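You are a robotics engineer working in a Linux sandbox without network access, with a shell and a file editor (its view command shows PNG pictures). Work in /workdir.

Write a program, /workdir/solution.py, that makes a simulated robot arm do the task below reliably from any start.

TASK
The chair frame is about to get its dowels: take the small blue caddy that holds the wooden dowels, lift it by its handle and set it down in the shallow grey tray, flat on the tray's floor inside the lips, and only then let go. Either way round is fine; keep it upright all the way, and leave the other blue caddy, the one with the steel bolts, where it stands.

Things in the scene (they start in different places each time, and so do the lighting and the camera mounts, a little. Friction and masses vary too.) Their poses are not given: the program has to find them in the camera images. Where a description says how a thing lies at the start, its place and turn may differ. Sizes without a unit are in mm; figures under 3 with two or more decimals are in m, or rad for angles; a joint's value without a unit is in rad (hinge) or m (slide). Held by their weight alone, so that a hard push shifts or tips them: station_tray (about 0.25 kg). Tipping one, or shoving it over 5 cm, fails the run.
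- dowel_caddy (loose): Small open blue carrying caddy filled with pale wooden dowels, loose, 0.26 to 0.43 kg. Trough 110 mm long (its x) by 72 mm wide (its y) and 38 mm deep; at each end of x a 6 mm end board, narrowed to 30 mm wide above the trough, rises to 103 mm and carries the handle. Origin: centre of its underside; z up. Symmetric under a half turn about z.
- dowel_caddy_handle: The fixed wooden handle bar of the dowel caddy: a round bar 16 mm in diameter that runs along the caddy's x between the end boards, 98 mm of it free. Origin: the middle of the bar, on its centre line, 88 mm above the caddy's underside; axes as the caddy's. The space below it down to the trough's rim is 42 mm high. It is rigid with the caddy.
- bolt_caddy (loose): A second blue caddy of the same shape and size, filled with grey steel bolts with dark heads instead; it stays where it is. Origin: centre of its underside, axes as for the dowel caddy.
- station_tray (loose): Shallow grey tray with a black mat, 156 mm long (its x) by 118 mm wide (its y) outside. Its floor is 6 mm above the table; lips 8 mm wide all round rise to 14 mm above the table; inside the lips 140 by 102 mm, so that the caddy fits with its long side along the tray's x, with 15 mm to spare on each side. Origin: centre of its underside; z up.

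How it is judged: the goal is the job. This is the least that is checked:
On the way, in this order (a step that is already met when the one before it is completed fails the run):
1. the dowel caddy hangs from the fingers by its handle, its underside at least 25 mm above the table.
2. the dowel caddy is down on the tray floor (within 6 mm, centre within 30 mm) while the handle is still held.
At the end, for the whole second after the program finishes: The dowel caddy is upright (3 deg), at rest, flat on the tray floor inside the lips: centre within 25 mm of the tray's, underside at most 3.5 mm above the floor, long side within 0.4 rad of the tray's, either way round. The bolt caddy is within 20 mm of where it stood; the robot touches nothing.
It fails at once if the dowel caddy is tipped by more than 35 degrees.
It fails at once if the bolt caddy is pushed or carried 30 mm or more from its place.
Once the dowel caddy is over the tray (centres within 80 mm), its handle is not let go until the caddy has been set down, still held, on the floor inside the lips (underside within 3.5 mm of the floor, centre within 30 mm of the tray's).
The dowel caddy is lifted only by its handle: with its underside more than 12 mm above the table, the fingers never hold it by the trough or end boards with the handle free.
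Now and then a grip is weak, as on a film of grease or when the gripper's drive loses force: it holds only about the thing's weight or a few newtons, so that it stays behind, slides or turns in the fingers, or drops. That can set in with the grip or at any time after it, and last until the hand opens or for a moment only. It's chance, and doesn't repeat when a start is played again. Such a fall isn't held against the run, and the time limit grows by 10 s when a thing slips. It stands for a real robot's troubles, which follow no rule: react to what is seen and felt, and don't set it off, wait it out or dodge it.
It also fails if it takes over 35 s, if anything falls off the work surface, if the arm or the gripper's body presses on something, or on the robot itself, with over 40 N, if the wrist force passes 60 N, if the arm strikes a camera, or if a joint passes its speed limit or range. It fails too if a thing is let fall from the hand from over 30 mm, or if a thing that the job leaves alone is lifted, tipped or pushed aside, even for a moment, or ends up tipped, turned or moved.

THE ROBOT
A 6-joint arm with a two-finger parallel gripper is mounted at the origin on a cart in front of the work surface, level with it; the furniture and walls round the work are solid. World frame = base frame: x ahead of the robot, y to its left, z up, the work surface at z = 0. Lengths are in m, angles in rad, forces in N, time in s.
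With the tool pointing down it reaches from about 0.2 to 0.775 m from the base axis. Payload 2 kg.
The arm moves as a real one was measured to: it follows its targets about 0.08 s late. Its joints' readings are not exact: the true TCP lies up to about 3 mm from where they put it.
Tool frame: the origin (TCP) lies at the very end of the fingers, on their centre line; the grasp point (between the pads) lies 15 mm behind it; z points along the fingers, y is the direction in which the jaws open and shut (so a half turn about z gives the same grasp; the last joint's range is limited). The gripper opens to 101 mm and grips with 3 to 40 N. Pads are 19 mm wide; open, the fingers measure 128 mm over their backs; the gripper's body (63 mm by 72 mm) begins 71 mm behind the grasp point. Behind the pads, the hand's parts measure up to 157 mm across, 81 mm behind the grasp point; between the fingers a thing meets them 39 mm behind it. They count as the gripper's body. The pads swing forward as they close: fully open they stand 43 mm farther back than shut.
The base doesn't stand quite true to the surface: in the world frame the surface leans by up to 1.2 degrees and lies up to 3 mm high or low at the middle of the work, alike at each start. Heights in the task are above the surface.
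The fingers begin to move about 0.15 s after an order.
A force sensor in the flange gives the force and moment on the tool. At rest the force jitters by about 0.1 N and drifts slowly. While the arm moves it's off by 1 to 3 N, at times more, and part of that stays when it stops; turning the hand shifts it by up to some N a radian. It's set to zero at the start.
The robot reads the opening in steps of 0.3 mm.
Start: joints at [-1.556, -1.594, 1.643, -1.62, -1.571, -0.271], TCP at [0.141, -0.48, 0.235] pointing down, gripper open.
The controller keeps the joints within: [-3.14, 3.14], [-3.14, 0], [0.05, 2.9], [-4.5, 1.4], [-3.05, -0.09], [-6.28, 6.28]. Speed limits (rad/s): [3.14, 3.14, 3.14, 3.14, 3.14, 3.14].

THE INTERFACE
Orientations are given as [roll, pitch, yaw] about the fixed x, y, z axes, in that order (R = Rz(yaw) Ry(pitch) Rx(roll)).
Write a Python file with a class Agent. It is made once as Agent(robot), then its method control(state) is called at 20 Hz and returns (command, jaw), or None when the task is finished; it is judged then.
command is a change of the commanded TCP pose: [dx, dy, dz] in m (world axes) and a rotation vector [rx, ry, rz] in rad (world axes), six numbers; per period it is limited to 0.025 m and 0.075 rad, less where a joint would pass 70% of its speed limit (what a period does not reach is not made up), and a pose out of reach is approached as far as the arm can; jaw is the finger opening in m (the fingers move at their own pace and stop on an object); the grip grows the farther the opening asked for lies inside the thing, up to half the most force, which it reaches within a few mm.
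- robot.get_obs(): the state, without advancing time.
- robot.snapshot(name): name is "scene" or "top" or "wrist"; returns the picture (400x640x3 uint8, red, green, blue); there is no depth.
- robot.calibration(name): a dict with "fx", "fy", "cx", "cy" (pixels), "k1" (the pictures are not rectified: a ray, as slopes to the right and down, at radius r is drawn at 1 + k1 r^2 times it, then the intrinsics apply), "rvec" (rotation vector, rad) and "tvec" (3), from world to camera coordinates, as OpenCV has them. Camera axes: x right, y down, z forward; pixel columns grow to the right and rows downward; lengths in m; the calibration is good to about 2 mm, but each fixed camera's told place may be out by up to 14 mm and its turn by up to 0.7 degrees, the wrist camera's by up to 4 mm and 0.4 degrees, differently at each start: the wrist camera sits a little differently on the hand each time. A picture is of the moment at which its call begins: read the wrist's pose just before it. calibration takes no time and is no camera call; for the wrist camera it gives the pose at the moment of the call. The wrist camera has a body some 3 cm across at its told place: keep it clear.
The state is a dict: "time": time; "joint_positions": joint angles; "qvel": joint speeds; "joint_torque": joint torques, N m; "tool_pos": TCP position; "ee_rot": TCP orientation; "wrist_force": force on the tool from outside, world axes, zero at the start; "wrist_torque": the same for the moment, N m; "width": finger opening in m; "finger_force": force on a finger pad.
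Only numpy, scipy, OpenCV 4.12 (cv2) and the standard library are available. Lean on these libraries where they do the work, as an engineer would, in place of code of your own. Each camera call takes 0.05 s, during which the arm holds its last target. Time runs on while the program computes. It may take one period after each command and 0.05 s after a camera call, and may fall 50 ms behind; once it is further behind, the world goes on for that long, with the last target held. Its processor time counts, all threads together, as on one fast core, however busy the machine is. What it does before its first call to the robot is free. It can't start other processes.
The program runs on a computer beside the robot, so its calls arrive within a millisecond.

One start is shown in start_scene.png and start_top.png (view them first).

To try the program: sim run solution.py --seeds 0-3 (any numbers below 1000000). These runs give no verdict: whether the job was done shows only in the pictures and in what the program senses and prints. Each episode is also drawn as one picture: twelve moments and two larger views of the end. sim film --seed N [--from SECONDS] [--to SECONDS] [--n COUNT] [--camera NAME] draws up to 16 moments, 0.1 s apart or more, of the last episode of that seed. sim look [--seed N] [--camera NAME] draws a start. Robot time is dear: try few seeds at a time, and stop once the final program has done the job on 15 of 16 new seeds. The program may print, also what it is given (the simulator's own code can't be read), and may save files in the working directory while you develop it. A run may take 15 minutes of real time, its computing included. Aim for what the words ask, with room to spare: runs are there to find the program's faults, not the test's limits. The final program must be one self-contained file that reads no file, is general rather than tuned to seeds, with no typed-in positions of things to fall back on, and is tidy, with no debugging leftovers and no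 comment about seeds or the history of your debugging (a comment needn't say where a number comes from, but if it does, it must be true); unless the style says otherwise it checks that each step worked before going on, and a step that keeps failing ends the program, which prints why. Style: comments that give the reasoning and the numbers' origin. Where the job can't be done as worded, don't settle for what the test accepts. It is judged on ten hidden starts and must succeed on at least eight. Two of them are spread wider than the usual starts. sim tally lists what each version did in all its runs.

View /workdir/start_scene.png

View /workdir/start_top.png

```bash
cd /workdir; ls -la; sim --help; nproc; python3 --version
```

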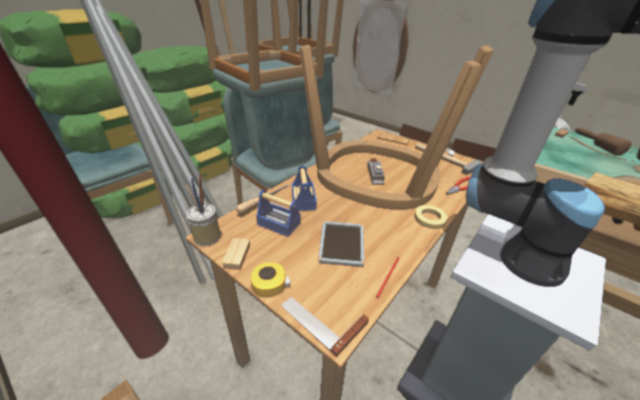

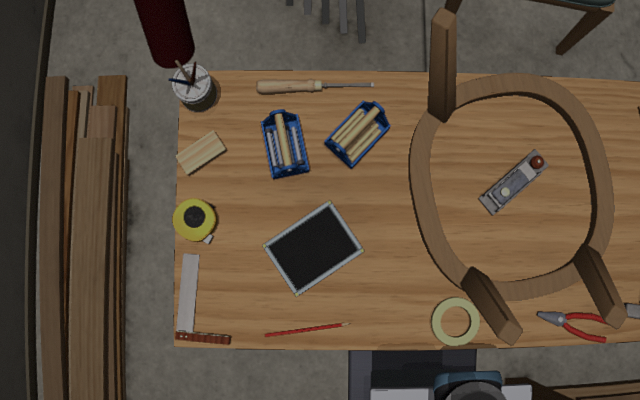

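```text
total 656
drwxr-xr-x  3 agent agent   4096 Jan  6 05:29 .
drwxr-xr-x 23 root  root    4096 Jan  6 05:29 ..
drwxr-xr-x  2 agent agent   4096 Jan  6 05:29 pics
-rw-r--r--  1 agent agent 318216 Jan  1  1970 start_scene.png
-rw-r--r--  1 agent agent 339520 Jan  1  1970 start_top.png
usage: sim [-h] {run,look,film,tally} ...

positional arguments:
  {run,look,film,tally}

options:
  -h, --help            show this help message and exit
4
Python 3.13.15
```

```bash
cd /workdir; for c in run look film tally; do sim $c --help; done; ls pics
mkdir -p dev; cat > dev/probe.py <<'E'
import numpy as np, cv2, pickle, time
class Agent:
    def __init__(s, robot):
        s.r=robot
    def control(s, st):
        print(st)
        d={}
        for n in ("scene","top","wrist"):
            c=s.r.calibration(n); im=s.r.snapshot(n); d[n]=(c,im)
            R=cv2.Rodrigues(np.array(c['rvec'],float))[0]
            print(n,c,-R.T@np.array(c['tvec']),R)
        d['st']=st
        pickle.dump(d,open('/workdir/dev/p_%d.pkl'%int(time.time()*1000),'wb'))
        return None
E
sim run dev/probe.py --seeds 0; ls dev pics
```

```text
usage: sim run [-h] [--seeds SEEDS] [--film] program

positional arguments:
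  program

options:
  -h, --help     show this help message and exit
  --seeds SEEDS
  --film
usage: sim look [-h] [--seed SEED] [--camera CAMERA]

options:
  -h, --help       show this help message and exit
  --seed SEED
  --camera CAMERA
usage: sim film [-h] [--seed SEED] [--from START] [--to STOP] [--n N]
                [--camera CAMERA]

options:
  -h, --help       show this help message and exit
  --seed SEED
  --from START
  --to STOP
  --n N
  --camera CAMERA
usage: sim tally [-h] [program]

positional arguments:
  program

options:
  -h, --help  show this help message and exit
seed 0: ran (1.45 s)
  peaks (forces smoothed over 0.04 s; joint_speed as a share of its limit): {'wrist_N': 0.02, 'joint_speed': 0.0}
  printed:
    {'time': 0.0, 'joint_positions': array([-1.556304, -1.5939  ,  1.6434  , -1.6203  , -1.5708  , -0.271308]), 'qvel': array([ 9.08954993e-04, -4.87816355e-04, -1.61051470e-03, -1.97085510e-04,
           -1.25892447e-03,  1.39440788e-05]), 'joint_torque': array([-8.60148375e-02, -2.12501555e+01, -2.25194287e+01, -2.45284936e+00,
           -6.79982076e-03,  1.71931285e-02]), 'tool_pos': array([ 0.14096545, -0.47971042,  0.23499387]), 'ee_rot': array([ 3.14158813e+00, -2.55445470e-06, -1.28499600e+00]), 'wrist_force': array([0., 0., 0.]), 'wrist_torque': array([-8.06386705e-05, -1.13461186e-03,  6.86338511e-04]), 'finger_force': 0.0, 'width': 0.10082}
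    scene {'fx': 305.3233636420162, 'fy': 305.3233636420162, 'cx': 315.65376355998313, 'cy': 200.73119890383478, 'k1': 0.004624785824644171, 'rvec': array([ 0.76823627, -2.44617617,  1.22629602]), 'tvec': array([0.54296363, 0.09854987, 0.80927886])} [0.08347417 0.7906878  0.57210028] [[-0.81262361 -0.58221601 -0.02583368]
     [-0.32765264  0.49307869 -0.80592627]
     [ 0.48196121 -0.64645024 -0.59145201]]
    top {'fx': 734.0781305116396, 'fy': 734.0781305116396, 'cx': 323.17542970346136, 'cy': 195.92466259664732, 'k1': -0.32310241942885276, 'rvec': array([ 2.16515515, -2.17233298,  0.09934994]), 'tvec': array([0.2886709 , 0.52969065, 1.34627037])} [0.39720178 0.27919706 1.39306379] [[-0.00302011 -0.99997777 -0.00594406]
     [-0.9952608   0.00358349 -0.09717558]
     [ 0.09719472  0.0056224  -0.9952495 ]]
    wrist {'fx': 305.2261843596192, 'fy': 305.2261843596192, 'cx': 316.01637514049884, 'cy': 198.05694511676984, 'k1': -0.021145263547584517, 'rvec': array([-0.42755371,  2.98545695,  0.63526101]), 'tvec': array([-0.00682977,  0.37574852,  0.6143759 ])} [ 0.16021929 -0.57135619  0.40813382] [[-9.59777154e-01 -2.80762533e-01  4.63526352e-04]
     [-2.56250637e-01  8.76656338e-01  4.07196852e-01]
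     [-1.14731973e-01  3.90699457e-01 -9.13340303e-01]]
1 run
dev:
p_1799213414467.pkl
probe.py

pics:
```

```bash
cd /workdir; for s in 1 2 3 4 5 6 7 8; do sim look --seed $s --camera top; done; ls pics
```

```text
picture: /workdir/pics/look_1.png
picture: /workdir/pics/look_2.png
picture: /workdir/pics/look_3.png
picture: /workdir/pics/look_4.png
picture: /workdir/pics/look_5.png
picture: /workdir/pics/look_6.png
picture: /workdir/pics/look_7.png
picture: /workdir/pics/look_8.png
look_1.png
look_2.png
look_3.png
look_4.png
look_5.png
look_6.png
look_7.png
look_8.png
```

```bash
cd /workdir; python3 -c "
import cv2,numpy as np
I=[cv2.imread(f'pics/look_{i}.png') for i in range(1,9)];print(I[0].shape)
cv2.imwrite('dev/m.png',np.vstack([np.hstack(I[i:i+2]) for i in range(0,8,2)]))
import pickle,glob
d=pickle.load(open(glob.glob('dev/p_*')[0],'rb'));cv2.imwrite('dev/w.png',d['wrist'][1][...,::-1])"
```

View /workdir/dev/m.png

View /workdir/dev/w.png

```text
(400, 640, 3)
```

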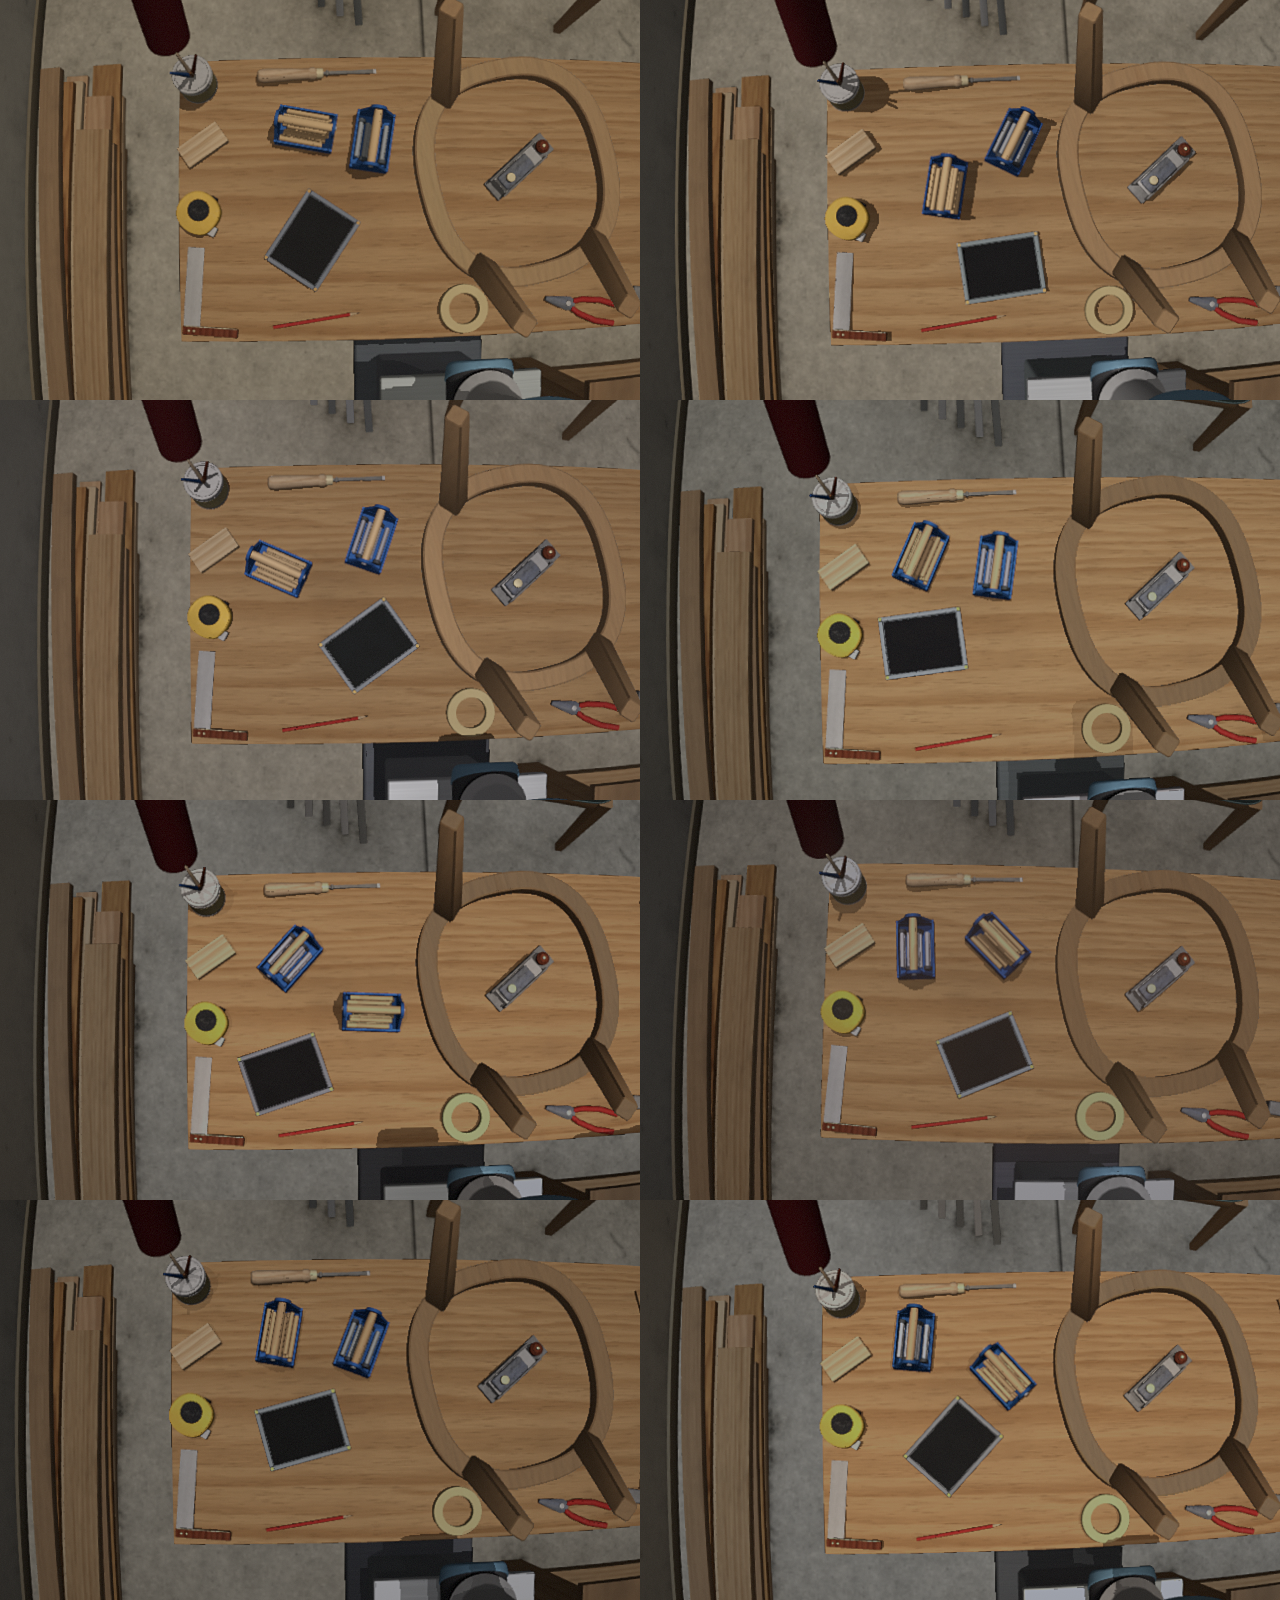

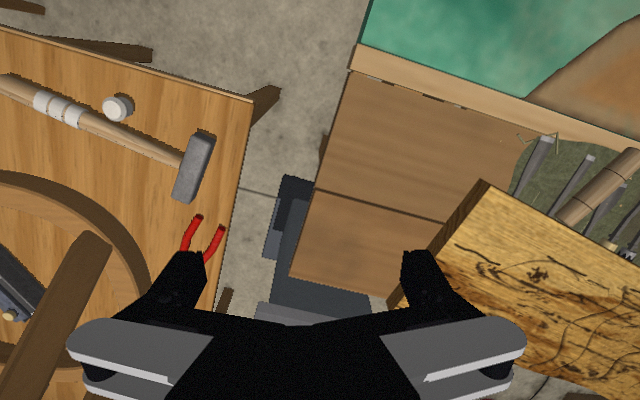

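```bash
cd /workdir; python3 -c "
import cv2,numpy as np
import pickle,glob
d=pickle.load(open(glob.glob('dev/p_*')[0],'rb'))
cv2.imwrite('dev/a.png',np.vstack([cv2.resize(d[n][1][...,::-1],None,fx=2,fy=2,interpolation=cv2.INTER_CUBIC) for n in ('scene','top')]))"
```

View /workdir/dev/a.png

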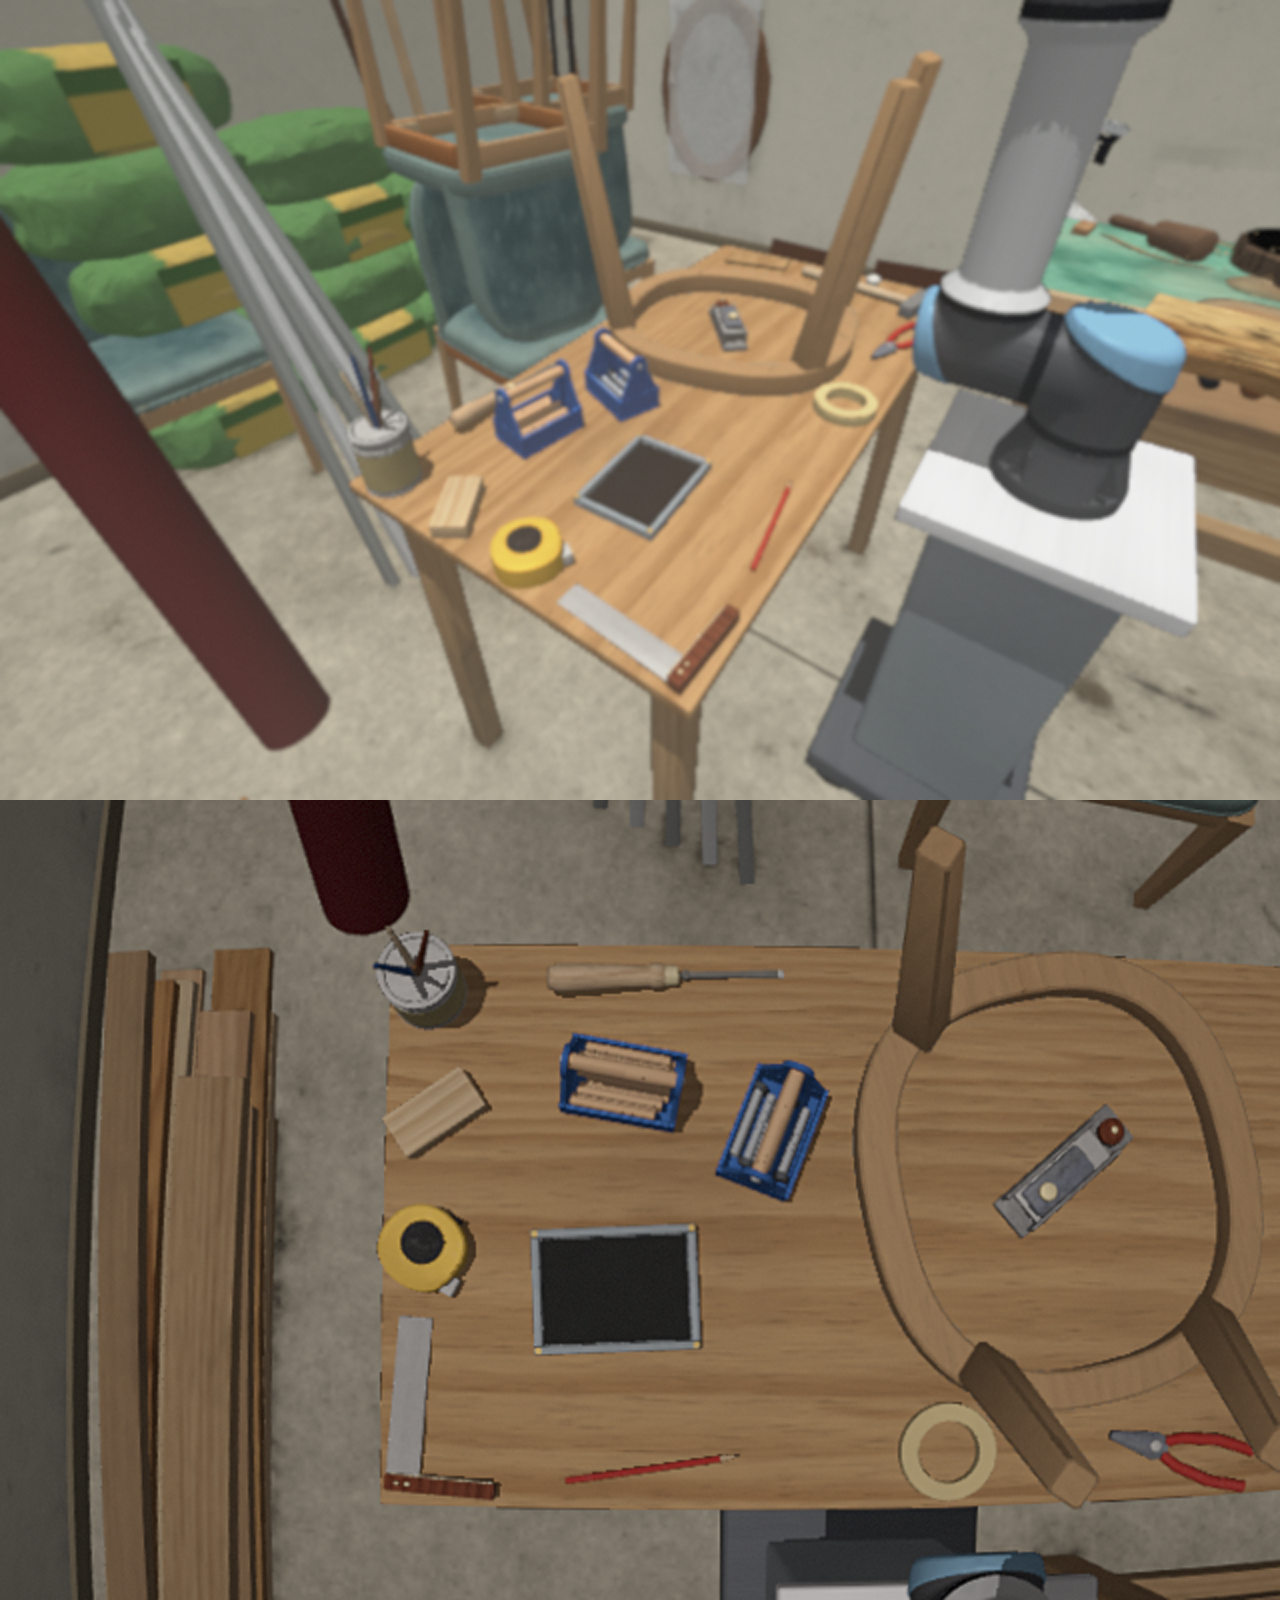

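```bash
cd /workdir; cat > dev/tri.py <<'E'
import cv2,numpy as np,pickle,glob
d=pickle.load(open(sorted(glob.glob('dev/p_*'))[0],'rb'))
def ray(n,uv):
    c=d[n][0];K=np.array([[c['fx'],0,c['cx']],[0,c['fy'],c['cy']],[0,0,1]])
    p=cv2.undistortPoints(np.array([[uv]],float),K,np.array([c['k1'],0,0,0]))[0,0]
    R=cv2.Rodrigues(c['rvec'])[0];v=R.T@np.r_[p,1];return -R.T@c['tvec'],v/np.linalg.norm(v)
def tri(a,b):
    o1,d1=ray('scene',np.array(a)/2);o2,d2=ray('top',(np.array(b)-[0,800])/2)
    t=np.linalg.lstsq(np.c_[d1,-d2],o2-o1,rcond=None)[0];return np.round(o1+t[0]*d1,3),np.round(o2+t[1]*d2,3)
print('far tip',tri((568,78),(940,845)));print('far foot',tri((622,322),(920,1030)))
print('near tip',tri((905,85),(1075,1485)));print('near foot',tri((812,360),(982,1370)))
print('3 tip',tri((928,58),(1285,1455)))
print('cup',tri((380,428),(415,972)));print('pens',tri((370,352),(427,932)))
print('tray',tri((650,530),(538,1350)),tri((708,466),(697,1345)),tri((643,438),(692,1227)))
print('tape',tri((524,538),(422,1243)))
for uv in [(860,1140),(365,930),(385,1500),(390,945),(640,1250)]:
    o,v=ray('top',(np.array(uv)-[0,800])/2);print(uv,o-v*o[2]/v[2])
o,v=ray('scene',(290/2,720/2));print(o+v*(-.75-o[2])/v[2])
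R=cv2.Rodrigues(d['wrist'][0]['rvec'])[0];C=-R.T@d['wrist'][0]['tvec']
from scipy.spatial.transform import Rotation as Ro
T=Ro.from_euler('xyz',d['st']['ee_rot']).as_matrix();print(T.T@(C-d['st']['tool_pos']),T.T@R.T)
E
python3 dev/tri.py
```

```text
far tip (array([0.715, 0.067, 0.433]), array([0.731, 0.08 , 0.436]))
far foot (array([0.674, 0.019, 0.038]), array([0.683, 0.026, 0.038]))
near tip (array([ 0.28 , -0.004,  0.445]), array([ 0.293, -0.   ,  0.442]))
near foot (array([ 0.339, -0.034,  0.045]), array([ 0.361, -0.026,  0.043]))
3 tip (array([ 0.297, -0.157,  0.453]), array([ 0.305, -0.156,  0.451]))
cup (array([0.718, 0.485, 0.085]), array([0.729, 0.499, 0.089]))
pens (array([0.73 , 0.46 , 0.183]), array([0.739, 0.473, 0.188]))
tray (array([0.368, 0.38 , 0.014]), array([0.383, 0.389, 0.014])) (array([0.373, 0.232, 0.003]), array([0.387, 0.24 , 0.002])) (array([0.481, 0.232, 0.003]), array([0.499, 0.244, 0.004]))
tape (array([0.471, 0.486, 0.033]), array([0.482, 0.497, 0.036]))
(860, 1140) [0.58267103 0.08118047 0.        ]
(365, 930) [0.79601571 0.56620581 0.        ]
(385, 1500) [0.23708069 0.53872748 0.        ]
(390, 945) [0.77976071 0.54017561 0.        ]
(640, 1250) [0.47774983 0.29326927 0.        ]
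[ 1.09792301  0.70392186 -0.75      ]
[ 0.09335688  0.00736522 -0.17313968] [[-1.21178722e-03 -9.13338461e-01 -4.07199443e-01]
 [ 9.99999160e-01 -1.29367992e-03 -7.42107437e-05]
 [-4.59006218e-04 -4.07199191e-01  9.13339262e-01]]
```

```bash
cd /workdir; cat > dev/probe2.py <<'E'
import numpy as np, cv2, pickle, time
from scipy.spatial.transform import Rotation as Ro
def down(yaw): return Ro.from_euler('xyz',[np.pi,0,yaw])
class Agent:
    def __init__(s, robot):
        s.r=robot; s.g=s.run(); s.shots=[]; s.log=[]
    def control(s, st):
        s.st=st; s.log.append((st,getattr(s,'p',None))); return next(s.g,None)
    def shot(s,n):
        st=s.r.get_obs();c=s.r.calibration(n); s.shots.append((n,c,s.r.snapshot(n),st))
    def step(s,p,R):
        c=np.r_[p-s.p,(R*s.R.inv()).as_rotvec()]; s.p,s.R=p,R; return c,s.jaw
    def go(s,p,R,T):
        p0,R0=s.p,s.R; v=(R*R0.inv()).as_rotvec(); n=int(T*20)
        for i in range(1,n+1):
            u=.5-.5*np.cos(np.pi*i/n); yield s.step(p0+u*(np.array(p)-p0),Ro.from_rotvec(v*u)*R0)
    def wait(s,n):
        for i in range(n): yield np.zeros(6),s.jaw
    def run(s):
        s.p=s.st['tool_pos'].copy(); s.R=Ro.from_euler('xyz',s.st['ee_rot']); s.jaw=0.1
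        s.shot('top'); s.shot('scene')
        yield from s.go([.141,-.48,.5],s.R,1.2)
        p0,R0=s.p,s.R
        for a0,a1 in ((0,.75),(.75,1.2),(1.2,1.8)):
            for i in range(1,25):
                Z=Ro.from_rotvec([0,0,a0+(a1-a0)*(.5-.5*np.cos(np.pi*i/24))]); yield s.step(Z.apply(p0),Z*R0)
            yield from s.wait(6); s.shot('wrist'); s.shot('scene'); print(s.p,s.st['tool_pos'],s.st['joint_positions'],s.st['wrist_force'])
        for p,y in (([.5,.27,.3],.5),([.6,.3,.2],0.),([.6,.3,.17],1.5),([.43,.3,.2],1.5),([.6,.2,.22],1.0)):
            yield from s.go(p,down(y),1.8); yield from s.wait(6); s.shot('wrist'); s.shot('scene'); print(s.p,s.st['tool_pos'],s.st['joint_positions'],s.st['wrist_force'])
        s.jaw=.05; yield from s.wait(20); s.shot('wrist')
        s.jaw=.016; yield from s.wait(20); s.shot('wrist')
        pickle.dump((s.shots,s.log),open('/workdir/dev/q_%d.pkl'%int(time.time()*1000),'wb'))
E
sim run dev/probe2.py --seeds 0; python3 -c "
import cv2,numpy as np,pickle,glob
S,L=pickle.load(open(sorted(glob.glob('dev/q_*'))[-1],'rb'))
I=[s[2][...,::-1] for s in S if s[0]=='wrist']
cv2.imwrite('dev/m.png',np.vstack([np.hstack(I[i:i+2]) for i in range(0,10,2)]))
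print([(round(s['time'],2),round(s['width'],4)) for s,p in L[-42:]])"
```

View /workdir/dev/m.png

```text
seed 0: ran (20.5 s)
  peaks (forces smoothed over 0.04 s; joint_speed as a share of its limit): {'wrist_N': 1.45, 'joint_speed': 0.41}
  printed:
    [ 0.43035474 -0.25509959  0.5       ] [ 0.43036949 -0.25507526  0.49999571] [-0.806184 -1.373796  0.669852 -0.866844 -1.5708   -0.271236] [-4.21766651 -0.9963222  -0.29568582]
    [ 0.4984712  -0.04251421  0.5       ] [ 0.49847664 -0.04249924  0.49999691] [-0.356208 -1.373796  0.669852 -0.866856 -1.5708   -0.271236] [-6.4311195  -2.72389846 -0.16570601]
    [0.43541137 0.24636952 0.5       ] [0.43540052 0.2463892  0.5000027 ] [ 0.243804 -1.373808  0.669852 -0.866856 -1.5708   -0.271236] [-6.78906708 -5.95970522 -0.12124369]
    [0.5  0.27 0.3 ] [0.50000465 0.26999967 0.29999299] [ 0.257076 -1.42092   1.292364 -1.442232 -1.5708   -0.242916] [-7.13319348 -6.00942394  0.19807608]
    [0.6 0.3 0.2] [0.60000194 0.29999699 0.19999314] [ 0.262536 -1.169892  1.223004 -1.6239   -1.5708    0.262536] [-6.60751373 -3.01338932  0.24154078]
    [0.6  0.3  0.17] [0.6000035  0.29999741 0.16999844] [ 0.262536 -1.16322   1.290324 -1.697904 -1.5708   -1.23744 ] [ -4.1960807  -10.71979301   0.56847887]
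    [0.43 0.3  0.2 ] [0.42999774 0.29999915 0.20000208] [ 0.350724 -1.526916  1.665348 -1.709232 -1.5708   -1.149276] [ -4.13623545 -11.14230473  -0.51075876]
    [0.6  0.2  0.22] [0.6000029  0.19999418 0.21998432] [ 0.108252 -1.268808  1.307808 -1.609776 -1.5708   -0.891732] [-6.67406361 -8.70584381 -0.33610696]
seed 0 drawn, picture: /workdir/pics/film_2_0.png
1 run
[(16.95, 0.1), (17.0, 0.1), (17.15, 0.1), (17.2, 0.1), (17.25, 0.1), (17.3, 0.0971), (17.35, 0.0932), (17.4, 0.0883), (17.45, 0.0829), (17.5, 0.0764), (17.55, 0.0693), (17.6, 0.0616), (17.65, 0.0531), (17.7, 0.05), (17.75, 0.05), (17.8, 0.05), (17.85, 0.05), (17.9, 0.05), (17.95, 0.05), (18.0, 0.05), (18.05, 0.05), (18.1, 0.05), (18.2, 0.05), (18.25, 0.05), (18.3, 0.05), (18.35, 0.0449), (18.4, 0.0386), (18.45, 0.0324), (18.5, 0.0258), (18.55, 0.0196), (18.6, 0.0162), (18.65, 0.0159), (18.7, 0.0159), (18.75, 0.0159), (18.8, 0.0159), (18.85, 0.0159), (18.9, 0.0159), (18.95, 0.0159), (19.0, 0.0159), (19.05, 0.0159), (19.1, 0.0159), (19.15, 0.0159)]
```

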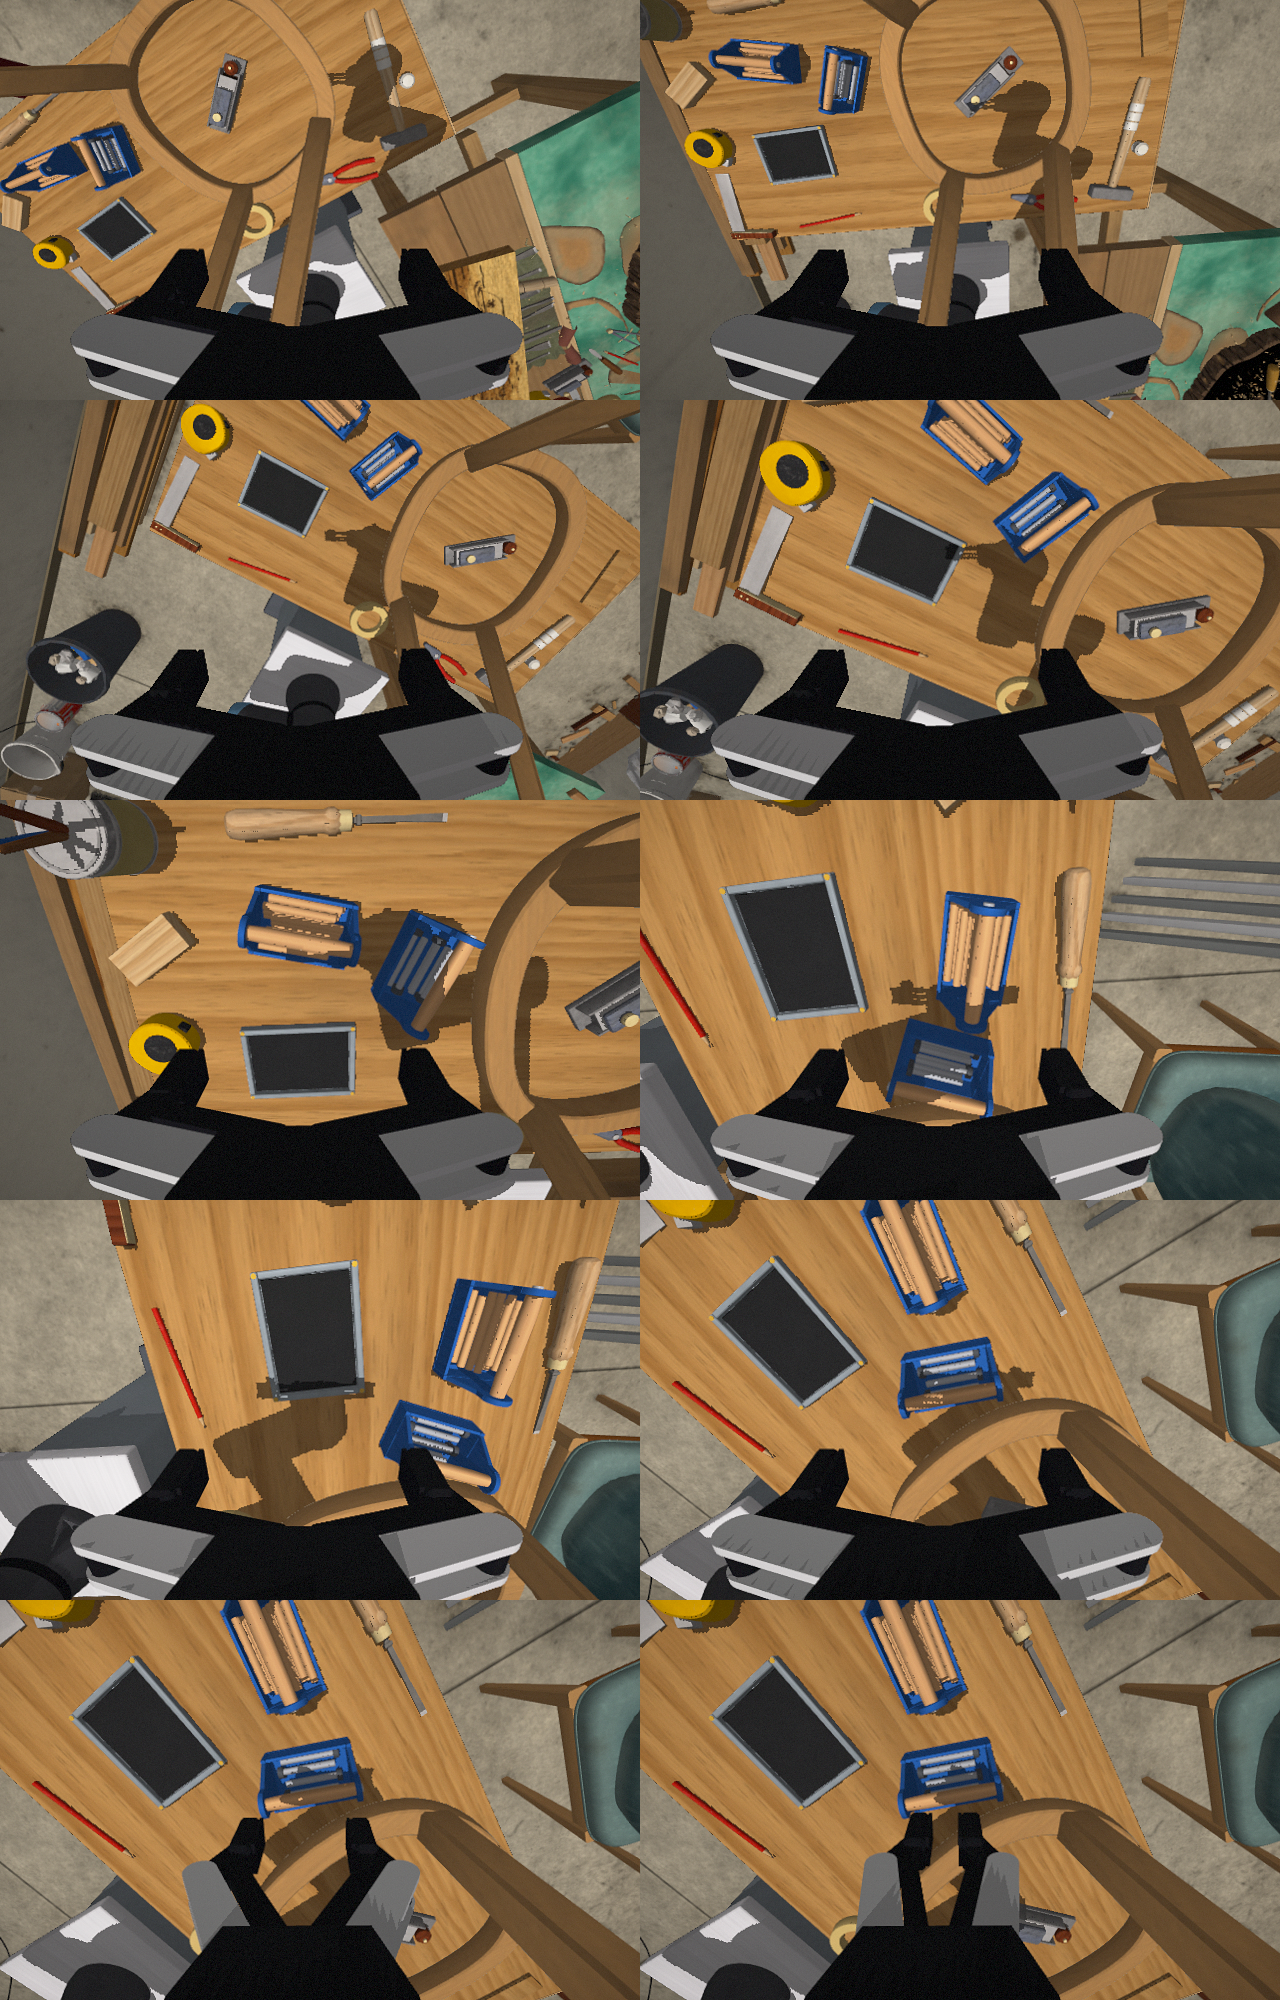

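```bash
cd /workdir; python3 -c "
import cv2,numpy as np,pickle,glob
S,L=pickle.load(open(sorted(glob.glob('dev/q_*'))[-1],'rb'))
I=[s[2][...,::-1] for s in S if s[0]=='wrist']
c=lambda i,x,y,w=160:cv2.resize(I[i][y:y+w,x:x+w],(640,640),interpolation=cv2.INTER_CUBIC)
cv2.imwrite('dev/m.png',np.vstack([np.hstack([c(0,0,90),c(4,220,50)]),np.hstack([c(4,350,90),c(5,260,80)]),np.hstack([c(6,410,60),c(6,230,50)])]))
for s,p in L[25:60]: print(round(s['time'],2),s['tool_pos'].round(4),p.round(4),s['wrist_force'].round(1))
"
```

View /workdir/dev/m.png

```text
1.35 [ 0.1411 -0.4802  0.4991] [ 0.1425 -0.4795  0.5   ] [-0.8 -0.2 -0.1]
1.4 [ 0.1422 -0.4798  0.4998] [ 0.1471 -0.4782  0.5   ] [-1.4  0.7 -0.8]
1.45 [ 0.1454 -0.4788  0.4999] [ 0.1546 -0.4758  0.5   ] [-2.  -1.1 -0.3]
1.5 [ 0.1514 -0.4769  0.4999] [ 0.1649 -0.4723  0.5   ] [-2.   0.6 -0.2]
1.55 [ 0.1603 -0.474   0.4999] [ 0.1777 -0.4676  0.5   ] [-2.2  0.2 -0.1]
1.6 [ 0.1718 -0.47    0.4998] [ 0.1928 -0.4617  0.5   ] [-2.   0.7 -0.1]
1.65 [ 0.1856 -0.4647  0.4998] [ 0.2097 -0.4542  0.5   ] [-1.7  0.6  0.6]
1.7 [ 0.2015 -0.458   0.4998] [ 0.228  -0.4453  0.5   ] [-2.3 -0.6 -0.3]
1.75 [ 0.2191 -0.4499  0.4998] [ 0.2474 -0.4348  0.5   ] [-2.4  0.5 -0.8]
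1.8 [ 0.2379 -0.4402  0.4998] [ 0.2673 -0.4229  0.5   ] [-3.1 -0.2 -0.6]
1.85 [ 0.2575 -0.4291  0.4998] [ 0.2873 -0.4095  0.5   ] [-1.1 -1.  -0.8]
1.9 [ 0.2774 -0.4165  0.4998] [ 0.307 -0.395  0.5  ] [-1.6 -1.1 -0.1]
1.95 [ 0.2972 -0.4025  0.4998] [ 0.326  -0.3795  0.5   ] [-0.5 -0.4 -1. ]
2.0 [ 0.3165 -0.3876  0.4998] [ 0.3438 -0.3634  0.5   ] [-2.5 -0.7  0. ]
2.05 [ 0.3349 -0.3718  0.4999] [ 0.3603 -0.347   0.5   ] [-0.7 -0.3  0.1]
2.1 [ 0.352  -0.3556  0.4999] [ 0.3753 -0.3308  0.5   ] [-3.1 -0.3  0.9]
2.15 [ 0.3677 -0.3394  0.4999] [ 0.3884 -0.3153  0.5   ] [-3.8  0.8 -0.7]
2.2 [ 0.3817 -0.3235  0.4999] [ 0.3998 -0.3007  0.5   ] [-4.7 -0.3 -0.1]
2.25 [ 0.3939 -0.3084  0.5   ] [ 0.4093 -0.2876  0.5   ] [-2.8 -0.1  0.9]
2.3 [ 0.4043 -0.2947  0.5   ] [ 0.417  -0.2764  0.5   ] [-3.5  1.4  0.6]
2.35 [ 0.4129 -0.2825  0.5   ] [ 0.4229 -0.2673  0.5   ] [-3.3  0.  -0.7]
2.4 [ 0.4196 -0.2723  0.5001] [ 0.4271 -0.2606  0.5   ] [-3.5  0.4 -1. ]
2.45 [ 0.4247 -0.2644  0.5001] [ 0.4295 -0.2565  0.5   ] [-3.9  1.1 -0.5]
2.5 [ 0.428  -0.259   0.5001] [ 0.4304 -0.2551  0.5   ] [-4.1  0.2 -0.6]
2.55 [ 0.4297 -0.2561  0.5001] [ 0.4304 -0.2551  0.5   ] [-4.1 -0.1 -0.3]
2.6 [ 0.4303 -0.2552  0.5001] [ 0.4304 -0.2551  0.5   ] [-4.3 -0.7 -0.2]
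2.65 [ 0.4304 -0.255   0.5001] [ 0.4304 -0.2551  0.5   ] [-4.1 -0.9 -0.3]
2.7 [ 0.4304 -0.255   0.5   ] [ 0.4304 -0.2551  0.5   ] [-4.3 -0.8 -0.4]
2.75 [ 0.4304 -0.2551  0.5   ] [ 0.4304 -0.2551  0.5   ] [-4.7 -0.9 -0.3]
2.8 [ 0.4304 -0.2551  0.5   ] [ 0.4304 -0.2551  0.5   ] [-4.2 -1.  -0.3]
2.95 [ 0.4304 -0.255   0.5   ] [ 0.4308 -0.2543  0.5   ] [-4.5 -1.2 -0.2]
3.0 [ 0.4307 -0.2545  0.5   ] [ 0.4323 -0.2518  0.5   ] [-5.  -2.3 -0.2]
3.05 [ 0.4318 -0.2527  0.5   ] [ 0.4347 -0.2477  0.5   ] [-4.6 -2.2 -0.1]
3.1 [ 0.4337 -0.2495  0.4999] [ 0.4378 -0.242   0.5   ] [-4.6 -1.2  0.1]
3.15 [ 0.4364 -0.2446  0.4999] [ 0.4417 -0.2348  0.5   ] [-4.9 -1.8 -0.8]
```

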